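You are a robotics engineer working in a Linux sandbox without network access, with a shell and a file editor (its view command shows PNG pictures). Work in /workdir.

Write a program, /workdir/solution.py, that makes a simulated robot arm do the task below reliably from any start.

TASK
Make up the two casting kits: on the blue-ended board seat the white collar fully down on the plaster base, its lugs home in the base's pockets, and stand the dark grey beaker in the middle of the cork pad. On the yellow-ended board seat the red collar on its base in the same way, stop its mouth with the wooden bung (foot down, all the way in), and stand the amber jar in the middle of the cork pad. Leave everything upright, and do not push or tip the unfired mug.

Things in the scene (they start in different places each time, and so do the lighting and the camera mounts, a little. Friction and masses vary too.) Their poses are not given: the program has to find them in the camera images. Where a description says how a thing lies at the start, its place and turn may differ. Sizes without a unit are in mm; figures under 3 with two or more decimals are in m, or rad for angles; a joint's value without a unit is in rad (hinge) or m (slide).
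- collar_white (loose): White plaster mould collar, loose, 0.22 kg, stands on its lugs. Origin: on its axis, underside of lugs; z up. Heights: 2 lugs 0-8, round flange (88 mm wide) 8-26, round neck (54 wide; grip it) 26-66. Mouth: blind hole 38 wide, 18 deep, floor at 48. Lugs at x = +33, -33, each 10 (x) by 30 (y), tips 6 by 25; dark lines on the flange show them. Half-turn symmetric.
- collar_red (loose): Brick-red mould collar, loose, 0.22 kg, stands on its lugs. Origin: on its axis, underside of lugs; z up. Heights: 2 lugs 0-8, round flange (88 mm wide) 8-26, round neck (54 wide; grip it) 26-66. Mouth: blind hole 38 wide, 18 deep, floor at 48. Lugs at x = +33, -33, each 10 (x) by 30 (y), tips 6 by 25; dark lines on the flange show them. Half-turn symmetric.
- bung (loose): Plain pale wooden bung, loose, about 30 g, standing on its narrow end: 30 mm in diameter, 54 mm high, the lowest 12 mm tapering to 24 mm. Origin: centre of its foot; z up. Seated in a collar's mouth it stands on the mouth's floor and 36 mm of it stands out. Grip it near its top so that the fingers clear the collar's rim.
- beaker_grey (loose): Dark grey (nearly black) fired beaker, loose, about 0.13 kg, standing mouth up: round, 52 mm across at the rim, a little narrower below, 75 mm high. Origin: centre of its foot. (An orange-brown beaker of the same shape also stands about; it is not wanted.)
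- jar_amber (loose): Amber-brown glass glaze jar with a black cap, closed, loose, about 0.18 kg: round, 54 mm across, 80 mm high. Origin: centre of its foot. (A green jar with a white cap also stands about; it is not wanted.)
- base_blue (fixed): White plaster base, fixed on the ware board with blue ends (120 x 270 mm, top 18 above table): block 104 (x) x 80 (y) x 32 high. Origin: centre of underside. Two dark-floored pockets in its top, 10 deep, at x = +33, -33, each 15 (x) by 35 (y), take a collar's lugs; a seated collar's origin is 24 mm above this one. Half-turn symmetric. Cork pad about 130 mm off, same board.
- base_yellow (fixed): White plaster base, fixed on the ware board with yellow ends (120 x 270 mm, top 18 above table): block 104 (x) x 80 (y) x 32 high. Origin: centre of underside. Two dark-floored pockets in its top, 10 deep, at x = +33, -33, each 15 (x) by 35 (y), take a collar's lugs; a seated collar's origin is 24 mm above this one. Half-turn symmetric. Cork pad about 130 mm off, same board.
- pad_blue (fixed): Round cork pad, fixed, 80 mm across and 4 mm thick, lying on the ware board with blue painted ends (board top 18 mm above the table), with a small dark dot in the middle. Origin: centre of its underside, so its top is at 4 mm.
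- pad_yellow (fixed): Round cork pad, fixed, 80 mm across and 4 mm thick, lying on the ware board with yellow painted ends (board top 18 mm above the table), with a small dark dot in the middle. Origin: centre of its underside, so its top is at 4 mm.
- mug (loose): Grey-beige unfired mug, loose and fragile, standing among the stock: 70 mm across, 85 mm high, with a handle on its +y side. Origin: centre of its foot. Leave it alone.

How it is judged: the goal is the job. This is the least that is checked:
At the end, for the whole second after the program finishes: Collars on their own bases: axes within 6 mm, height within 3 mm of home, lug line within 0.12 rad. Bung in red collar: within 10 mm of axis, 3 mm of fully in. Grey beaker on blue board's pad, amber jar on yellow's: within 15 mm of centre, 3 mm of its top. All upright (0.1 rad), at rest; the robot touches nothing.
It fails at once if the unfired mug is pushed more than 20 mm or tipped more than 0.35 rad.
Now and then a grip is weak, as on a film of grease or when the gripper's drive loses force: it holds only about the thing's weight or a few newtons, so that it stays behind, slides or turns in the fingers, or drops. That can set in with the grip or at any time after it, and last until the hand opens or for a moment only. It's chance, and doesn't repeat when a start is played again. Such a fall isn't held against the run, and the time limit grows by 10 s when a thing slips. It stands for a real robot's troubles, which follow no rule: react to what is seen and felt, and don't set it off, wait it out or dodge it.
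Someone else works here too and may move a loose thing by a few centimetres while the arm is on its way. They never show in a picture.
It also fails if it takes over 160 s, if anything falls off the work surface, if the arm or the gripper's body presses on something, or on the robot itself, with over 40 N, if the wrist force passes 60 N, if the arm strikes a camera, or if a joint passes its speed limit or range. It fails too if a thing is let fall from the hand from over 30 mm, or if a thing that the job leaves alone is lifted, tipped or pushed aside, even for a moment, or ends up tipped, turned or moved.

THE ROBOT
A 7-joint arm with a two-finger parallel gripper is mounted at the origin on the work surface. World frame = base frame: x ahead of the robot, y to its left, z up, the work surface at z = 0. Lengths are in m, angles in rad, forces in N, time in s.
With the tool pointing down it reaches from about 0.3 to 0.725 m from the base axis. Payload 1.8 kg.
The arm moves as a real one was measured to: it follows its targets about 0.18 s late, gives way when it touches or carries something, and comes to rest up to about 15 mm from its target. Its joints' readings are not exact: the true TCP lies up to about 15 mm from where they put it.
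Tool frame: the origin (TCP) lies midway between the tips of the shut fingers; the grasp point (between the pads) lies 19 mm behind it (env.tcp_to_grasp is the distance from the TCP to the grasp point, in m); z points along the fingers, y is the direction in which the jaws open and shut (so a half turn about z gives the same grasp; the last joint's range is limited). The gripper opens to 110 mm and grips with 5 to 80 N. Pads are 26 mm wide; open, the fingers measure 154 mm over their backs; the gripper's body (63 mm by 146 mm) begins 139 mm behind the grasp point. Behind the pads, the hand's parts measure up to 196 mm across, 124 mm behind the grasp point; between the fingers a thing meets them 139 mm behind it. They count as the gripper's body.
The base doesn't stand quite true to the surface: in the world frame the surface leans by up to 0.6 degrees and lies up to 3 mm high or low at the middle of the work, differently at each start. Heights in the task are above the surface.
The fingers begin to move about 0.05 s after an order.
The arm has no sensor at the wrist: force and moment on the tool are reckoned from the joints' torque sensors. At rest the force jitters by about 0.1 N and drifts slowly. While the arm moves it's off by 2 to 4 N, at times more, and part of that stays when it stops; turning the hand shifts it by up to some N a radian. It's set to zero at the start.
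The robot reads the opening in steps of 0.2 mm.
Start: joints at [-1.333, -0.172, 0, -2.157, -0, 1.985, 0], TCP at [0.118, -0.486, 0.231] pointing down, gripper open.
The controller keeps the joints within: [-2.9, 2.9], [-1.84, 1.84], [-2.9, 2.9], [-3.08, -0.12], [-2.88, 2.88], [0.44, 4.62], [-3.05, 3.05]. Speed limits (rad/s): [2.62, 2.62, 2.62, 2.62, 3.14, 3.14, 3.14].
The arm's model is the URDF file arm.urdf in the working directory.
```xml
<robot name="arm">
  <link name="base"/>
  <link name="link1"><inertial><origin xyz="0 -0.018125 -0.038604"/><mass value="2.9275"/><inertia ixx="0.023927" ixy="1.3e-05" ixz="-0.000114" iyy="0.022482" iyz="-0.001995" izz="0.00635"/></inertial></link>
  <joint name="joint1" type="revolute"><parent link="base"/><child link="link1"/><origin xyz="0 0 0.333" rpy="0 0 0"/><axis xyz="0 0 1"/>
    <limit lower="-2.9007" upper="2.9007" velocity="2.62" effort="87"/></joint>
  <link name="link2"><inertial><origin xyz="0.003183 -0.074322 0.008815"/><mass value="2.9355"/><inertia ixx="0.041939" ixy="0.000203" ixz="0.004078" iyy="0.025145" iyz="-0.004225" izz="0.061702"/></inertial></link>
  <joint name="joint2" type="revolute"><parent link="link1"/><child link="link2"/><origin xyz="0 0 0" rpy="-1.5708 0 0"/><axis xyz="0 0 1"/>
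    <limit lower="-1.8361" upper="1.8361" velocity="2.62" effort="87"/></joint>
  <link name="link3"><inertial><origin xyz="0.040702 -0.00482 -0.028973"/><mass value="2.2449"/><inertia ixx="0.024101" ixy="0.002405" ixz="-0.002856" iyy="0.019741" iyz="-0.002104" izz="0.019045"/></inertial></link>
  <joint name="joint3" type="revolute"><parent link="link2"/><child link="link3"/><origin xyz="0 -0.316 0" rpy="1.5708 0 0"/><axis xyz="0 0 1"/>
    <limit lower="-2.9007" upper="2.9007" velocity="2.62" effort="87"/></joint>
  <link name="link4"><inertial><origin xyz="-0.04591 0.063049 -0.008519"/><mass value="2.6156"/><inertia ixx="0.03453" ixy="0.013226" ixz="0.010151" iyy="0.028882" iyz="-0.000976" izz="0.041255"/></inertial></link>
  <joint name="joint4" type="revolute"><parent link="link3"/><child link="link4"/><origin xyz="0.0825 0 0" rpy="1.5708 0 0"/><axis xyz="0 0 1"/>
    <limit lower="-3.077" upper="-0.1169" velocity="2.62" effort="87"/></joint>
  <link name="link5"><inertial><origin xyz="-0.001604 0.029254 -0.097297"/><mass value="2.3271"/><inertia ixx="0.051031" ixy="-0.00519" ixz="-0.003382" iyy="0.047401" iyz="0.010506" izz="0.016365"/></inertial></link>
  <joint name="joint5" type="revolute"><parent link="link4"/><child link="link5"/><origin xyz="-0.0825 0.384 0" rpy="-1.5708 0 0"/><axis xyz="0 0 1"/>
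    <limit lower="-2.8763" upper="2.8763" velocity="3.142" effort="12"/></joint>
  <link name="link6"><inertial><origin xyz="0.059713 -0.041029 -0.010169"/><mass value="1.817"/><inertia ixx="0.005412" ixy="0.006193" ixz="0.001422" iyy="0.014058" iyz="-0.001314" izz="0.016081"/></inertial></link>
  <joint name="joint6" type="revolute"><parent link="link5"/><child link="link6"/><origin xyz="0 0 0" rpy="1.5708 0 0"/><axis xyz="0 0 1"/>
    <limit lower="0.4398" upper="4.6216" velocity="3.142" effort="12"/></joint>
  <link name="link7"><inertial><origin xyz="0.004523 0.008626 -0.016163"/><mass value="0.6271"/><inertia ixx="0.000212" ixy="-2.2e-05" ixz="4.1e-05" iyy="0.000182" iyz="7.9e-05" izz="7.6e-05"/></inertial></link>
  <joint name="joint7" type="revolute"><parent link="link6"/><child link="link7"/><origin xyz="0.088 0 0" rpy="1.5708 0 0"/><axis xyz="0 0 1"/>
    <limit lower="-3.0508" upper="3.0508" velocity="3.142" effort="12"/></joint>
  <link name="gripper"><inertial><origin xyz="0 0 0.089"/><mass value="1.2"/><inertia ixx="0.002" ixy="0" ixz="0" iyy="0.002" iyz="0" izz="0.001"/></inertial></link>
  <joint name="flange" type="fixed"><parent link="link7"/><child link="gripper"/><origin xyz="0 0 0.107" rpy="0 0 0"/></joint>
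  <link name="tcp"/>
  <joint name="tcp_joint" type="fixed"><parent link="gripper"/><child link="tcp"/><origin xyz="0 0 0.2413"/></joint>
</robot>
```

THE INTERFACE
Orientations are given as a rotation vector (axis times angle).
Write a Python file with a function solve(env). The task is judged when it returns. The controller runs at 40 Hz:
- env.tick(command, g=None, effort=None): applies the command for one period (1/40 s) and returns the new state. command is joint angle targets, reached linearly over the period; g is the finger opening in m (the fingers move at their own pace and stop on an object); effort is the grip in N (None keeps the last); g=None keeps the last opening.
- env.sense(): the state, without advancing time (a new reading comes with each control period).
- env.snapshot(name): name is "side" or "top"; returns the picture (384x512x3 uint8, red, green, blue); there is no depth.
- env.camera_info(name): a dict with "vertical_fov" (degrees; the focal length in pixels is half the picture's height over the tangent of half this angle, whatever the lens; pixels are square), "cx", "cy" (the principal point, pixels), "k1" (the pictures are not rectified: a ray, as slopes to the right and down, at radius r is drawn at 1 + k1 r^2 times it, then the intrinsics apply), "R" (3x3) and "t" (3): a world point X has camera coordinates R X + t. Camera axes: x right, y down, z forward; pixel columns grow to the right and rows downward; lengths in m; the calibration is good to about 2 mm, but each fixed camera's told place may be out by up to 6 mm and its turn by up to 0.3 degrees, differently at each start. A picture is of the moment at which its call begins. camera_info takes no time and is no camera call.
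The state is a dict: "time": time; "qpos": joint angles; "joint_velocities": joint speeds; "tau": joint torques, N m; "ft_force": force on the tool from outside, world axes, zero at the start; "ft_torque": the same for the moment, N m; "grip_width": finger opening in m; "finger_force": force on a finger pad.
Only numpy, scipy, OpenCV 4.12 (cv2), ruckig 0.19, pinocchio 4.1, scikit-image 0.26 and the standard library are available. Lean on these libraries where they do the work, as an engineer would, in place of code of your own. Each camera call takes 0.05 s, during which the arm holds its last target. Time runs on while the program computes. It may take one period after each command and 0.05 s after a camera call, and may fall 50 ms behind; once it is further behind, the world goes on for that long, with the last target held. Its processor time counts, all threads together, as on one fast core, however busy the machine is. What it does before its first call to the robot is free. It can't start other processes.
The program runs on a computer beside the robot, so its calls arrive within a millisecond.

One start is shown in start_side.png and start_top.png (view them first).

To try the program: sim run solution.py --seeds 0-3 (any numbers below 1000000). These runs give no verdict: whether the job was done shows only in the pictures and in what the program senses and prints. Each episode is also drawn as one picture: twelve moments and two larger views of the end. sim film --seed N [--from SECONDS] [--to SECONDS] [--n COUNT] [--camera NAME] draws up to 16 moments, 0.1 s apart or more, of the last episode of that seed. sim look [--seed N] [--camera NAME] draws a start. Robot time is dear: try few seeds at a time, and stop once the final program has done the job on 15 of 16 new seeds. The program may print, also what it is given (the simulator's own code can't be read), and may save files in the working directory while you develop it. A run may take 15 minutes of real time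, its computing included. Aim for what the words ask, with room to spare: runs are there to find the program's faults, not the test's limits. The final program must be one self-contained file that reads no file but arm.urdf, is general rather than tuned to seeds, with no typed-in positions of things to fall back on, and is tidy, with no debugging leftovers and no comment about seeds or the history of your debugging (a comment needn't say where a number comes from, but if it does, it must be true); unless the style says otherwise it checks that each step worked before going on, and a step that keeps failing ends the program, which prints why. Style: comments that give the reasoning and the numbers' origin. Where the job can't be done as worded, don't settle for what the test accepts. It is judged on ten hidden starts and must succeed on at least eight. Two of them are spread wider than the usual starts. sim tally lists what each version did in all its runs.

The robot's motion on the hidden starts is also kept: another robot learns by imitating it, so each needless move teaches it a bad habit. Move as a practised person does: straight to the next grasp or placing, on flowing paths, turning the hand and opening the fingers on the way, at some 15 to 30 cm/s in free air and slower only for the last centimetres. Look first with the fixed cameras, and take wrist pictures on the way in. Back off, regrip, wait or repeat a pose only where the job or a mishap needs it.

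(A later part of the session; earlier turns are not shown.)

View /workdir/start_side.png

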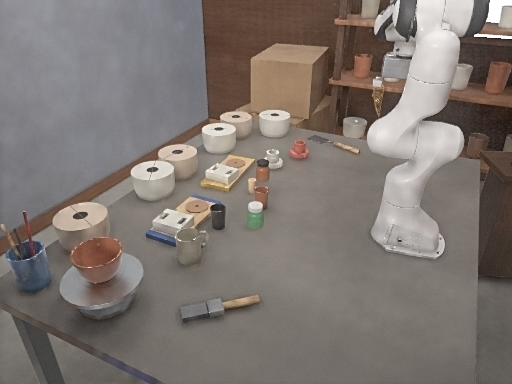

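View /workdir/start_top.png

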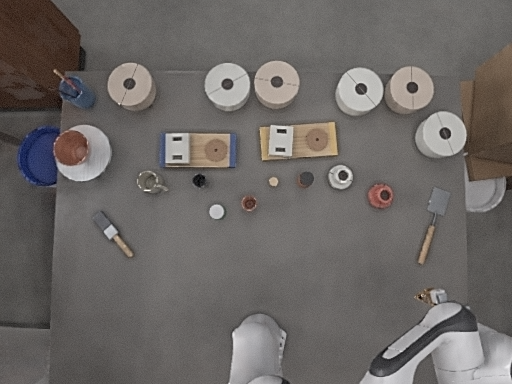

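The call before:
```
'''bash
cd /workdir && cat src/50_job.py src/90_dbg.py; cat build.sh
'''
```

```text


# ---------------------------------------------------------------------------------------------
# The job
# ---------------------------------------------------------------------------------------------

MARGIN = 20 * MM  # kept from things in passing, sideways and above
TAPER = 0.45  # a finger thickens by this much per unit of height above its tip
TRIES = 7  # per thing; standing a fallen thing up takes one or two of them
WEAK = 15.0  # finger force, of the 40 N ordered, below which a grip cannot be trusted to carry


class Worker:
    def __init__(self, env):
        self.scene = Scene(env)
        self.arm = Arm(env, self.scene.calibration)
        self.next_look, self.looks, self.looking = 0.0, 0, iter(())

    # ----- planning -----

    def next_job(self, names):
        """The first of the order with the least empty travel in which the red collar precedes the bung."""
        scene = self.scene
        start = {name: scene.place(name) for name in names}
        end = {name: scene.place("base_yellow" if name == "bung" else JOBS[name].support) for name in names}

        def travel(order):
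            if {"bung", "collar_red"} <= set(order) and order.index("bung") < order.index("collar_red"):
                return np.inf
            stops = [self.arm.path[:3]] + [end[name] for name in order]
            return sum(norm(start[name] - stop) for name, stop in zip(order, stops))

        return min(itertools.permutations(names), key=travel)[0]

    def obstacles(self, *leaving_out):
        """Rows of x, y, radius and top height. The mug's radius takes in its handle, whichever way it points."""
        rows = []
        for name, thing in self.scene.standing().items():
            if name not in leaving_out:
                pose = thing.pose(self.scene.rig)
                points, centre = placed(pose, thing.shape.hull), pose.act(thing.shape.centre)
                radius = 65 * MM if name == "mug" else norm((points - centre)[:, :2], axis=1).max()
                rows.append([*centre[:2], radius, points[:, 2].max()])
        return np.vstack([rows, self.scene.ware])

    def room(self, tip, yaws, opening, *leaving_out):
        """For each yaw, the gap between the open fingers, with their tips at `tip`, and the nearest thing."""
        scene = self.scene
        known = np.vstack([placed(thing.pose(scene.rig), np.vstack([thing.shape.hull, thing.shape.edges[::7, :3]]))
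                           for name, thing in scene.standing().items() if name not in leaving_out]) - tip
        known = known[(known[:, 2] > -5 * MM) & (norm(known[:, :2], axis=1) < 0.14)]
        vague = scene.clutter - tip[:2]
        vague = vague[norm(vague, axis=1) < 0.14]
        vague = np.c_[vague, np.full(len(vague), 70 * MM - tip[2])]

        def gap(points):
            along = abs(points[:, :2] @ heading(yaws)) - 13 * MM
            out = abs(points[:, :2] @ heading(yaws + np.pi / 2)) - opening / 2 - 5 * MM - TAPER * points[:, 2:].clip(0)
            return np.hypot(along.clip(0), out.clip(0)).min(0, initial=0.1)

        # Clutter may be a mere shadow, so a known thing at the same distance weighs more.
        return np.minimum(gap(known), gap(vague) + 6 * MM)

    def tightness(self, *where):
        return 8 * (1 - self.room(*where) / (30 * MM)).clip(0) ** 2

    def choose_yaw(self, point, cost):
        """The hand's yaw at `point` with the least cost, counting the turn of the wrist it takes."""
        path = self.arm.path
        bearing = np.arctan2(point[1], point[0])
        yaws = bearing + np.linspace(-2.2, 2.2, 89)
        unturned = path[3] + bearing - np.arctan2(path[1], path[0])
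        effort = 0.5 * abs(yaws - unturned) + 0.5 * abs(yaws - path[3]) + 0.3 * (yaws - bearing) ** 2
        return yaws[(cost(yaws) + effort).argmin()]

    def plan_grasp(self, name):
        """The yaw and opening for a grasp. A collar's grasp also fixes the hand's yaw at the base."""
        scene, job = self.scene, JOBS[name]
        tip, there = scene.place(name) + job.height * UP, scene.place(job.support) + (job.rise + job.height) * UP
        sight = tip - scene.rig.cameras["side"].eye

        def cost(yaws):
            # With the jaws across the side camera's view the fingers hide least of the thing.
            total = self.tightness(tip, yaws, job.width + 30 * MM, name)
            total += 0.8 * np.sin(yaws - np.arctan2(sight[1], sight[0])) ** 2
            if name in scene.lugs:
                final = yaws + wrap_half(scene.things[job.support].yaw - scene.things[name].yaw - scene.lug_angle(name))
                total += self.tightness(there, final, job.width + 20 * MM, name, job.support)
                total += 10 * (abs(final - np.arctan2(there[1], there[0])) - 2.3).clip(0)
            return total

        yaw = self.choose_yaw(tip, cost)
        spare = self.room(tip, np.array([yaw]), job.width, name)[0]
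        return yaw, job.width + np.clip(2 * (spare - 10 * MM), 16 * MM, 40 * MM)

    def free_spots(self, near, name, gap):
        """Places on the bare table with at least `gap` between the thing and all else, nearest first."""
        scene = self.scene
        spots = np.vstack([near[:2], box(np.arange(0.3, 0.62, 0.02), np.arange(-0.42, 0.43, 0.02), [0])[:, :2]])
        reach = norm(spots, axis=1)
        spots = spots[(reach > 0.34) & (reach < 0.68)]
        obstacles, needed = self.obstacles(name), SHAPES[name].radius + gap
        spots = spots[scene.on_board(spots) < -SHAPES[name].radius - 10 * MM]
        spots = spots[(cdist(spots, obstacles[:, :2]) - obstacles[:, 2]).min(1) > needed]
        spots = spots[(cdist(spots, scene.clutter) < needed).sum(1) < 8]
        return [np.r_[spot, scene.rig.surface(spot)] for spot in spots[norm(spots - near[:2], axis=1).argsort()]]

    def safe_height(self, obstacles, start, end, tilted):
        """The lowest height of the fingertips that clears everything on the straight way from start to end."""
        way = end - start
        share = ((obstacles[:, :2] - start) @ way / (way @ way + 1e-12)).clip(0, 1)
        gap = norm(obstacles[:, :2] - start - share[:, None] * way, axis=1) - obstacles[:, 2] - MARGIN
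        tops = obstacles[:, 3] + MARGIN
        if tilted:  # the hand then sweeps wide, and what it holds may hang by half its length
            return tops[gap < 0.12].max(initial=40 * MM) + (50 * MM if self.scene.grip else 12 * MM)
        half = max(self.arm.state["grip_width"], self.arm.opening) / 2 + 8 * MM
        needed = (tops - (gap - half).clip(0) / TAPER).max()
        grip = self.scene.grip
        if grip:
            hanging = grip.in_hand(self.scene.rig).translation[2]
            needed = max(needed, tops[gap < grip.thing.shape.radius].max(initial=MARGIN) + hanging)
        return needed

    # ----- moving -----

    def tick(self, watch=()):
        """One control period, with a picture when one is due. Notices at once if the hand has emptied."""
        arm, scene = self.arm, self.scene
        if arm.time >= self.next_look:
            self.next_look, self.looks = arm.time + 0.3, self.looks + 1
            watch = list(watch) + [name for name in scene.standing() if scene.seen[name] < 0 and name not in watch]
            if self.looks % 3 == 1:
                others = [name for name in scene.standing() if name in SHAPES and name not in watch]
                self.looking = scene.look(arm, "top", watch + others)
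            else:
                self.looking = scene.look(arm, "side", watch)
        else:
            arm.step()
        next(self.looking, None)
        if scene.grip and arm.state["finger_force"] < WEAK:
            scene.grip.weakened = True
        if scene.grip and arm.state["grip_width"] < scene.grip.width - 8 * MM:
            raise Mishap(f"the {scene.grip.name} slipped out of the fingers")
        if norm(arm.force) > 25:
            raise Mishap("the hand ran into something")

    def travel(self, aim, done, watch=(), opening=None):
        """Goes to aim() = (x, y, z, yaw, tilt) in one arc: up as far as needed, across, and down, each part
        beginning before the last has ended. aim() may change on the way. Ends when done() holds there."""
        arm, deadline, descending = self.arm, self.arm.time + 12, False
        arm.yielding = False
        while arm.time < deadline:
            goal, obstacles, path = aim(), self.obstacles(), arm.path
            way, tilted = goal[:2] - path[:2], max(abs(goal[4]), abs(path[4])) > 0.1
            # The funnel in which the hand may sink towards the goal.
            funnel = max(8 * MM + 0.16 * norm(arm.speed[:2]), min(0.6 * (path[2] - goal[2] - 55 * MM), 40 * MM))
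            descending = norm(way) < funnel + 4 * MM * descending and (abs(goal[3:] - path[3:]) < [0.3, 0.1]).all()
            if descending:
                arm.target, arm.climb = goal, 0.2
                if done():
                    return
            else:
                ahead = path[:2] + way * min(1, (30 * MM + 0.35 * norm(arm.speed[:2])) / (norm(way) + 1e-9))
                height = path[2] + 0.21 * max(arm.speed[2], 0)
                clear = height > self.safe_height(obstacles, path[:2], ahead, tilted) - 10 * MM
                if clear:
                    arm.target = goal.copy()
                elif norm(arm.target[:2] - path[:2]) > 0.25 * norm(arm.speed[:2]) + 2 * MM:
                    arm.target[:2] = path[:2] + 0.25 * arm.speed[:2]
                arm.target[2] = max(self.safe_height(obstacles, path[:2], goal[:2], tilted), goal[2])
                # Up briskly; but down, while still on the way, in a glide.
                arm.climb = 0.2 if arm.target[2] > path[2] else 0.09
                if clear and opening:
                    arm.opening = opening()
            self.tick(watch)
        raise Mishap("the hand did not get to where it was going")

    def is_there(self):
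        return norm(self.arm.path[:3] - self.arm.target[:3]) < 3 * MM

    def wait(self, until, longest):
        deadline = self.arm.time + longest
        while not until() and self.arm.time < deadline:
            self.arm.step()
        return until()

    def pause(self, seconds):
        self.wait(lambda: False, seconds)

    # ----- picking and placing -----

    def grasp(self, name, aim, opening, width):
        """Goes to aim() with the fingers open, watching the thing all the way, and shuts them on it."""
        arm, scene, forces, last_far = self.arm, self.scene, [], self.arm.time

        def watched_aim():
            nonlocal last_far
            goal = aim()
            if norm(goal[:2] - arm.path[:2]) > 0.12:
                last_far = arm.time
            return goal

        def arrived():
            arm.opening = opening()
            # Unless the thing was seen standing as the hand drew near, the fingers may land on it: go gently.
            arm.climb = 0.2 if scene.seen[name] >= last_far and not scene.things[name].tilt else 0.07
            forces.append(arm.force[2])
            if forces[-1] > np.median(forces) + 8:
                if arm.pose().translation[2] > arm.target[2] + 8 * MM:
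                    raise Mishap(f"the fingers came down on something at the {name}")
                arm.stop_here()
            return self.is_there()

        self.travel(watched_aim, arrived, [name], opening)
        dbg(f"close {name} err {(arm.pose().translation-arm.target[:3])*1e3} seen {scene.seen[name]:.2f} climb {arm.climb} f {max(forces)-np.median(forces):.1f}") #DBG
        arm.opening, self.looking = 0.0, iter(())
        self.wait(lambda: arm.state["finger_force"] > 0.5 or arm.state["grip_width"] < width - 2 * MM, 1.0)
        joints, widths = np.array(arm.state["qpos"]), []

        def shut():
            widths.append(arm.state["grip_width"])
            return len(widths) > 3 and widths[-4] - widths[-1] < 0.5 * MM

        self.wait(shut, 1.0)
        dbg(f"shut w {widths[-1]*1e3:.1f} ff {arm.state['finger_force']:.1f} err {(arm.pose().translation-arm.target[:3])*1e3}") #DBG
        # The pads give by about 3 mm under the grip, and the beaker is narrower low down.
        if not -10 * MM < widths[-1] - width < 4 * MM:
            raise Mishap(f"the fingers shut to {widths[-1] / MM:.0f} mm at the {name}")
        scene.take(name, joints, widths[-1])

    def pick(self, name):
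        scene, plan = self.scene, {"for": np.full(3, np.inf)}

        def aim():
            place = scene.place(name)
            if norm(place - plan["for"]) > 12 * MM:
                plan["for"], (plan["yaw"], plan["opening"]) = place, self.plan_grasp(name)
                dbg(f"plan {name} {place*1e3} yaw {plan['yaw']:.2f} open {plan['opening']:.3f}") #DBG
            return np.r_[place + JOBS[name].height * UP, plan["yaw"], 0]

        self.grasp(name, aim, lambda: plan["opening"], JOBS[name].width)

    def lower(self, aim, watch=()):
        """aim() gives the hand's pose with the held thing home, and the depth of the hole it goes in. Carries
        it to just above that and lowers it the rest by touch. Returns how far above home it stopped."""
        arm, arrivals, forces, home, depth = self.arm, [], [], None, None

        def above():
            nonlocal home, depth
            home, depth = aim()
            return home + [0, 0, depth + 6 * MM, 0, 0]

        def hovering():
            arrivals.append(arm.time)
            forces.append(arm.force[2])
            miss = arm.pose().translation - arm.target[:3]
            settled = (abs(miss) < [2.5 * MM, 2.5 * MM, 4 * MM]).all() or arm.time > arrivals[0] + 1.5
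            # A thing that has slid down in the fingers lands early.
            landed = arm.force[2] > np.median(forces) + 10
            return landed or (self.is_there() and settled and abs(arm.path[3] - arm.target[3]) < 0.03)

        self.travel(above, hovering, watch)
        self.looking = iter(())
        dbg(f"hover err {(arm.pose().translation-home[:3])*1e3} f {arm.force}") #DBG
        # Aimed below home, so that it is touch that ends the descent.
        # Should a slide have been misjudged, the hand must be able to go as low as it would without it.
        beyond = 6 * MM + max(self.scene.rig.slide[2], 0)
        arm.target, arm.climb, arm.yielding = home - [0, 0, beyond + 4 * MM, 0, 0], 0.04, True
        self.pause(0.075)
        free = min(arm.force[2], np.median(forces) + 3)

        def gap():
            return arm.pose().translation[2] - home[2]

        def stopped():
            """A light touch will do at home. Short of it, it may be the force reading's wander or a taper
            rubbing, so it takes a firmer push that also holds the hand back."""
            push, lag = arm.force[2] - free, arm.pose().translation[2] - arm.path[2]
            return (push > 4 and gap() < 1.5 * MM) or (push > (10 if depth else 6) and lag > 5 * MM) or gap() < -beyond

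        self.wait(stopped, 2.5)
        dbg(f"touch gap {gap()*1e3:.1f} err {(arm.pose().translation-home[:3])*1e3} f {arm.force} free {free:.1f} slide {self.scene.rig.slide*1e3} off {self.scene.rig.offsets*1e3}") #DBG
< truncated lines 283-322 >
...path[:3] + 0.2 * arm.speed[:3]
        choices = [(scene.place(name), scene.things[name].level), (destination, None)]
        choices += [(spot, 0.0) for spot in self.free_spots(stop, name, 25 * MM)[:1]]
        # A head start for the two places known to take the thing, and most for the one that ends the job.
        distances = [norm((place - stop)[:2]) - start for (place, _), start in zip(choices, (20 * MM, 50 * MM, 0))]
        place, level = choices[np.argmin(distances)]
        dbg(f"weak {arm.state['finger_force']:.1f} refuge {place*1e3} {level} from {arm.path[:3]*1e3}",0) #DBG
        return None if level is None else (place, level)

    def put(self, name):
        """Carries the held thing home. While the grip feels weak it makes for a refuge instead, and if the
        grip has not come back by then, the thing is set down there to be taken afresh."""
        arm, scene, job = self.arm, self.scene, JOBS[name]
        there = scene.place(job.support) + (job.rise + job.height) * UP
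        yaw, weak, refuge = arm.path[3], False, None
        if name not in scene.lugs:
            yaw = self.choose_yaw(there, lambda yaws: self.tightness(there, yaws, job.width + 20 * MM, job.support))

        def aim():
            nonlocal yaw, weak, refuge
            held, home = scene.grip.in_hand(scene.rig), scene.place(job.support) + job.rise * UP
            if weak != (arm.state["finger_force"] < WEAK):
                weak = not weak
                refuge = self.refuge(name, home) if weak else None
            if refuge:
                return np.r_[refuge[0] - hand_rotation(arm.path[3], 0) @ held.translation, arm.path[3], 0], 0.0
            if name in scene.lugs:
                lug = hand_rotation(yaw, 0) @ held.rotation @ turn(scene.lug_angle(name))[:, 0]
                yaw += wrap_half(scene.things[job.support].yaw - np.arctan2(lug[1], lug[0]))
                twist = yaw - np.arctan2(there[1], there[0])
                yaw -= np.pi * np.sign(twist) * (abs(twist) > 2.7)  # the wrist's range ends at 3.05
            return np.r_[home - hand_rotation(yaw, 0) @ held.translation, yaw, 0], job.depth

        gap = self.lower(aim, [job.support] if job.support in JOBS else [])
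        if refuge:
            print(f"{arm.time:.1f} s: the grip on the {name} went weak; set it down to take it afresh")
            self.let_go(refuge[1])
            return
        missed = job.depth * (gap > 0.6 * job.depth)
        self.let_go(scene.things[job.support].level + job.rise + missed, sunk=job.depth - missed)
        if missed:
            raise Mishap(f"the {name} did not go home")

    # ----- mending -----

    def tip_on_fallen(self, name, tilt):
        """Where the fingertips go on a fallen thing: a little past its axis, but with their corners clear of
        what it lies on. A leaning hand takes it nearer its top, to keep the fingers off the table later."""
        thing, rig = self.scene.things[name], self.scene.rig
        point = thing.pose(rig).act((JOBS[name].height + 10 * MM if tilt else thing.shape.centre[2]) * UP)
        point[2] = max(point[2] - 10 * MM, rig.surface(point) + thing.level + (6 + 13 * np.sin(abs(tilt))) * MM)
        return point

    def clearance(self, goal, opening, obstacles):
        """The gap between obstacles and the hand in any attitude, the hand being taken as balls: four along
        each finger, two for the body and one for the wrist."""
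        half = opening / MM / 2
        balls = np.array([[0, side * y, -z, radius] for side in (1, -1) for y, z, radius in (
            (half, 8, 10), (half + 6, 30, 14), (half + 12, 60, 18), (half + 20, 100, 22), (50, 170, 35), (0, 270, 70))]) * MM
        points = placed(pin.SE3(hand_rotation(*goal[3:]), goal[:3]), balls[:, :3])
        out = (cdist(points[:, :2], obstacles[:, :2]) - obstacles[:, 2]).clip(0)
        return (np.hypot(out, (points[:, 2:] - obstacles[:, 3]).clip(0)) - balls[:, 3:]).min()

    def plan_righting(self, name):
        """For a fallen thing: the hand's poses to take it and to set it down, its width between the jaws, and
        its tilt afterwards.

        The hand takes it leaning one way about the jaws' axis and sets it down leaning the other, a quarter
        turn in all. Where there is no room or reach for that, the thing is first laid somewhere handier,
        taken across its width or else end to end."""
        arm, thing, obstacles = self.arm, self.scene.things[name], self.obstacles(name)
        width, upside_down = JOBS[name].width, thing.tilt == np.pi
        yaws = np.arange(4) * np.pi / 4 if upside_down else [thing.yaw]
        ways = [((0.75, 0.6, 0.45), yaws, width, np.pi / 2 * upside_down), ((0.0,), yaws, width, thing.tilt)]
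        if not upside_down:
            ways.append(((0.0,), [thing.yaw + np.pi / 2], thing.shape.height, thing.tilt))

        def above(goal):
            return np.r_[goal[:2], 0.17, goal[3:]]

        for tilts, yaws, width, after in ways:
            grasps = [np.r_[self.tip_on_fallen(name, tilt), yaw + turns * np.pi, tilt * (-1) ** turns]
                      for tilt in tilts for yaw in yaws for turns in range(-3, 3)]
            for grasp in sorted(grasps, key=lambda goal: abs(goal[3] - arm.path[3]) > 2):
                if (self.clearance(grasp, width + 22 * MM, obstacles) < 0
                        or not can_follow(arm.planned[-1], arm.path, above(grasp), grasp)):
                    continue
                leaning = grasp[4] != 0
                near = grasp if leaning else 0.45 * grasp / norm(grasp[:2])
                for spot in self.free_spots(near, name, 35 * MM if leaning else 70 * MM)[:120:8]:
                    # Handiest is with its axis square to the line from the robot's base.
                    square = wrap_half(np.arctan2(spot[1], spot[0]) + np.pi / 2 - thing.yaw)
                    for swing in (0, 0.6, -0.6, 1.2, -1.2, 1.8, -1.8) if leaning else (square,):
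                        end = np.r_[spot + 35 * MM * UP, grasp[3] + swing, grasp[4] - np.sign(grasp[4]) * (thing.tilt - after)]
                        if (self.clearance(end, width + 24 * MM, obstacles) > 12 * MM
                                and can_follow(arm.planned[-1], arm.path, above(grasp), above(end), end)):
                            return grasp, end, width, after
        raise Failure(f"the {name} has fallen where the hand cannot take it without pushing something else")

    def right(self, name):
        """Takes a fallen thing one step nearer to standing upright on bare table."""
        scene = self.scene
        grasp, end, width, after = self.plan_righting(name)
        dbg(f"right {name} grasp {grasp[:3]*1e3} {grasp[3]:.2f} {grasp[4]:.2f} end {end[:3]*1e3} {end[3]:.2f} {end[4]:.2f}",0) #DBG

        def take():
            tip = self.tip_on_fallen(name, grasp[4])
            if norm(tip - grasp[:3]) > 8 * MM:
                raise Mishap(f"the {name} has rolled on")
            return np.r_[tip, grasp[3:]]

        def set_down():
            hanging = placed(scene.grip.in_hand(scene.rig), SHAPES[name].hull) @ hand_rotation(*end[3:])[2]
            return np.r_[end[:2], scene.rig.surface(end) - hanging.min(), end[3:]], 0.0

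        self.grasp(name, take, lambda: width + 22 * MM, width)
        self.lower(set_down)
        self.let_go(0.0, after)

    def stand_back(self, point, spread):
        """Moves the arm the shortest way that lets the top camera see a patch about `point`, and stops."""
        arm, scene = self.arm, self.scene
        patch = box(*[np.linspace(-half, half, 5) for half in np.broadcast_to(spread, 2)], [0]) + [*point[:2], 0.06]
        patch = scene.rig.cameras["top"].project(patch)
        twist = np.clip(arm.path[3] - np.arctan2(arm.path[1], arm.path[0]), -2, 2)
        goals = [np.r_[radius * heading(bearing), 0.17, bearing + twist, 0]
                 for radius in (0.34, 0.42, 0.5) for bearing in np.linspace(-1.35, 1.35, 19)]

        def hidden(goal):
            joints = arm.planned[-1]
            for between in np.linspace(arm.path, goal, 6):
                joints, _ = reach_for(between, joints)
            hulls = [cv2.convexHull(np.float32(outline)) for outline in scene.arm_outlines("top", joints)]
            return np.mean([any(cv2.pointPolygonTest(hull, pixel, False) > 0 for hull in hulls) for pixel in patch])

        # No straight way is taken that cuts in close to the robot's own base.
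        goals = [goal for goal in goals if norm(np.linspace(arm.path[:2], goal[:2], 9)[1:], axis=1).min() > 0.27]
        goal = min(goals, key=lambda goal: 5 * hidden(goal) + norm(goal[:2] - arm.path[:2]))
        self.travel(lambda: goal, self.is_there)
        self.pause(0.15)

    def find(self, name, near):
        """Looks for a lost thing, first round the mishap, then with more and more of the table in view."""
        middle = np.array([0.45, 0, 0])
        for point, spread, least in ((near, 0.1, 1.35), (middle, (0.2, 0.5), 1.35), (middle, (0.2, 0.5), 1.1)):
            self.stand_back(point, spread)
            if self.scene.find_again(name, self.arm, near, least):
                return
        raise Failure(f"cannot find the {name} again")

    def rise_and_check(self, name):
        """Lifts the hand clear, looking at the thing on the way. Returns whether it is where it is believed."""
        arm, scene = self.arm, self.scene
        obstacles, began = self.obstacles(), arm.time
        goal = arm.target.copy()
        goal[2] = max(self.safe_height(obstacles, goal[:2], goal[:2], abs(goal[4]) > 0.1) + 10 * MM, arm.path[2])
        arm.target, arm.climb, arm.yielding = goal, 0.2, False
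        while not self.is_there() or (scene.seen[name] < began + 0.3 and arm.time < began + 1.3):
            self.tick([name])
        return scene.seen[name] >= began + 0.3

    def recover(self, name, again):
        """After a mishap: stops, opens the hand, and finds out where the thing is now. A look from the side
        will do if it can hardly have gone anywhere, unless things have gone wrong with it `again`."""
        arm, scene = self.arm, self.scene
        near = arm.path[:3] + 0.15 * arm.speed[:3] if scene.grip else scene.place(name)
        if scene.grip and arm.state["grip_width"] > scene.grip.width - 8 * MM:
            raise Failure(f"the hand was stopped while carrying the {name}")
        if norm(arm.speed[:2]) > 0.05 or arm.speed[2] > 0.02:
            arm.brake()
        else:
            arm.stop_here()
        scene.grip, self.looking = None, iter(())
        arm.opening = max(arm.opening, JOBS[name].width + 20 * MM)
        self.wait(lambda: arm.state["grip_width"] > arm.opening - 8 * MM, 1.0)
        on_table = not scene.things[name].level and not scene.things[name].tilt
        if again or not on_table or norm((near - scene.place(name))[:2]) > 90 * MM or not self.rise_and_check(name):
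            self.find(name, near)

    def run(self):
        scene, tries, last = self.scene, collections.Counter(), None
        while True:
            names = [name for name in JOBS if not scene.is_home(name)]
            unseen = [name for name in JOBS if scene.seen[name] < 0]
            if not names and last:
                # Done, by the hand's account; now clear the last thing and see that it stayed.
                self.rise_and_check(last)
                last = None
            elif not names and not unseen:
                self.pause(0.2)
                return
            elif not names:
                self.stand_back(scene.place(unseen[0]), 0.04)
                list(scene.look(self.arm, "top", unseen))
                if scene.seen[unseen[0]] < 0:
                    self.find(unseen[0], scene.place(unseen[0]))
            else:
                name = last = self.next_job(names)
                tries[name] += 1
                if tries[name] > TRIES:
                    raise Failure(f"the {name} is still not in place after {TRIES} tries")
                try:
                    if scene.things[name].tilt:
                        self.right(name)
                        self.find(name, scene.place(name))
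                    else:
                        self.pick(name)
                        self.put(name)
                except Mishap as mishap:
                    print(f"{self.arm.time:.1f} s: {mishap}; looking again")
                    self.recover(name, again=tries[name] > 2)


def solve(env):
    try:
        Worker(env).run()
    except (Failure, Mishap) as failure:
        print("Stopped:", failure)


import pickle, time as _t, os
np.set_printoptions(precision=1, suppress=True, linewidth=170)
LEVEL=int(open('level').read())
FAULT=eval(open('fault').read())
class Rec:
    def __init__(s,env):s.env=env;s.log=[];s.shots=[];s.s=None;s.msgs=[]
    def __getattr__(s,k):return getattr(s.env,k)
    def tick(s,c,g=None,e=None):
        w=REC.w;gr=w.scene.grip
        if gr and gr.name in FAULT:
            s.n=getattr(s,'n',0)+1
            if s.n>FAULT[gr.name]*40:g=gr.width+.008
            if s.n>FAULT[gr.name]*40+3:FAULT.pop(gr.name);dbg('FAULT %s at %s v %s'%(gr.name,w.arm.path[:3]*1e3,w.arm.speed[:3]*1e3),0);s.n=0
        else:s.n=0
        s.s=s.env.tick(c,g,e);s.log.append(dict(s.s,cmd=c,g=g,path=w.arm.path.copy(),target=w.arm.target.copy(),off=w.scene.rig.offsets.copy(),held=w.scene.grip and w.scene.grip.name));return s.s
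    def snapshot(s,n):
        st=s.env.sense();im=s.env.snapshot(n);s.shots.append((n,st,im));return im
def dbg(m,l=1):
    m='%.2f %s'%(REC.s['time'] if REC.s else 0,m);REC.msgs.append(m)
    if l<=LEVEL:print(m)
def solve(env):
    global REC
    REC=r=Rec(env)
    try:
        r.w=w=Worker(r)
        try:w.run()
        except (Failure,Mishap) as f:dbg('STOPPED %s'%f,0)
        dbg('DONE',0)
        if os.path.exists('final'):
            w.travel(lambda: np.r_[0.33, -0.3, 0.2, -.7, 0], w.is_there);w.pause(.1)
            sc=w.scene;pic=Picture(r.snapshot('top'),sc.rig.cameras['top']);r.snapshot('side');l='END'
            for n,(sup,*_) in JOBS.items():
                pic.screen(sc.cover('top',sc.place(n),n,w.arm.state['qpos'],.08));t=sc.things[n];s,sh,sf=pic.search(t.view(sc.rig,'top'),(3,3))
                if sh.max()>.5:t=t.but(camera='top',pixel=t.view(sc.rig,'top').anchor+sf[s.argmax()]).settle(sc.rig,pic)
                l+=' %s %s(%.1f)'%(n[-4:],(t.pose(sc.rig).translation-sc.place(sup))[:2]*1e3,s.max())
            dbg(l,0)
    finally:
        pickle.dump(dict(log=r.log,shots=[(a,b,cv2.imencode('.png' if i<2 or np.abs(b['joint_velocities']).max()<.02 else '.jpg',c,[cv2.IMWRITE_JPEG_QUALITY,98])[1]) for i,(a,b,c) in enumerate(r.shots)],msgs=r.msgs,top_info=env.camera_info('top'),side_info=env.camera_info('side')),open('data/run_%d.pkl'%_t.time_ns(),'wb'))
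        print('file',max(f for f in os.listdir('data') if f.startswith('run_')))
cat src/*.py > dev.py
cat src/[0-8]*.py | grep -v '#DBG' > solution.py
```

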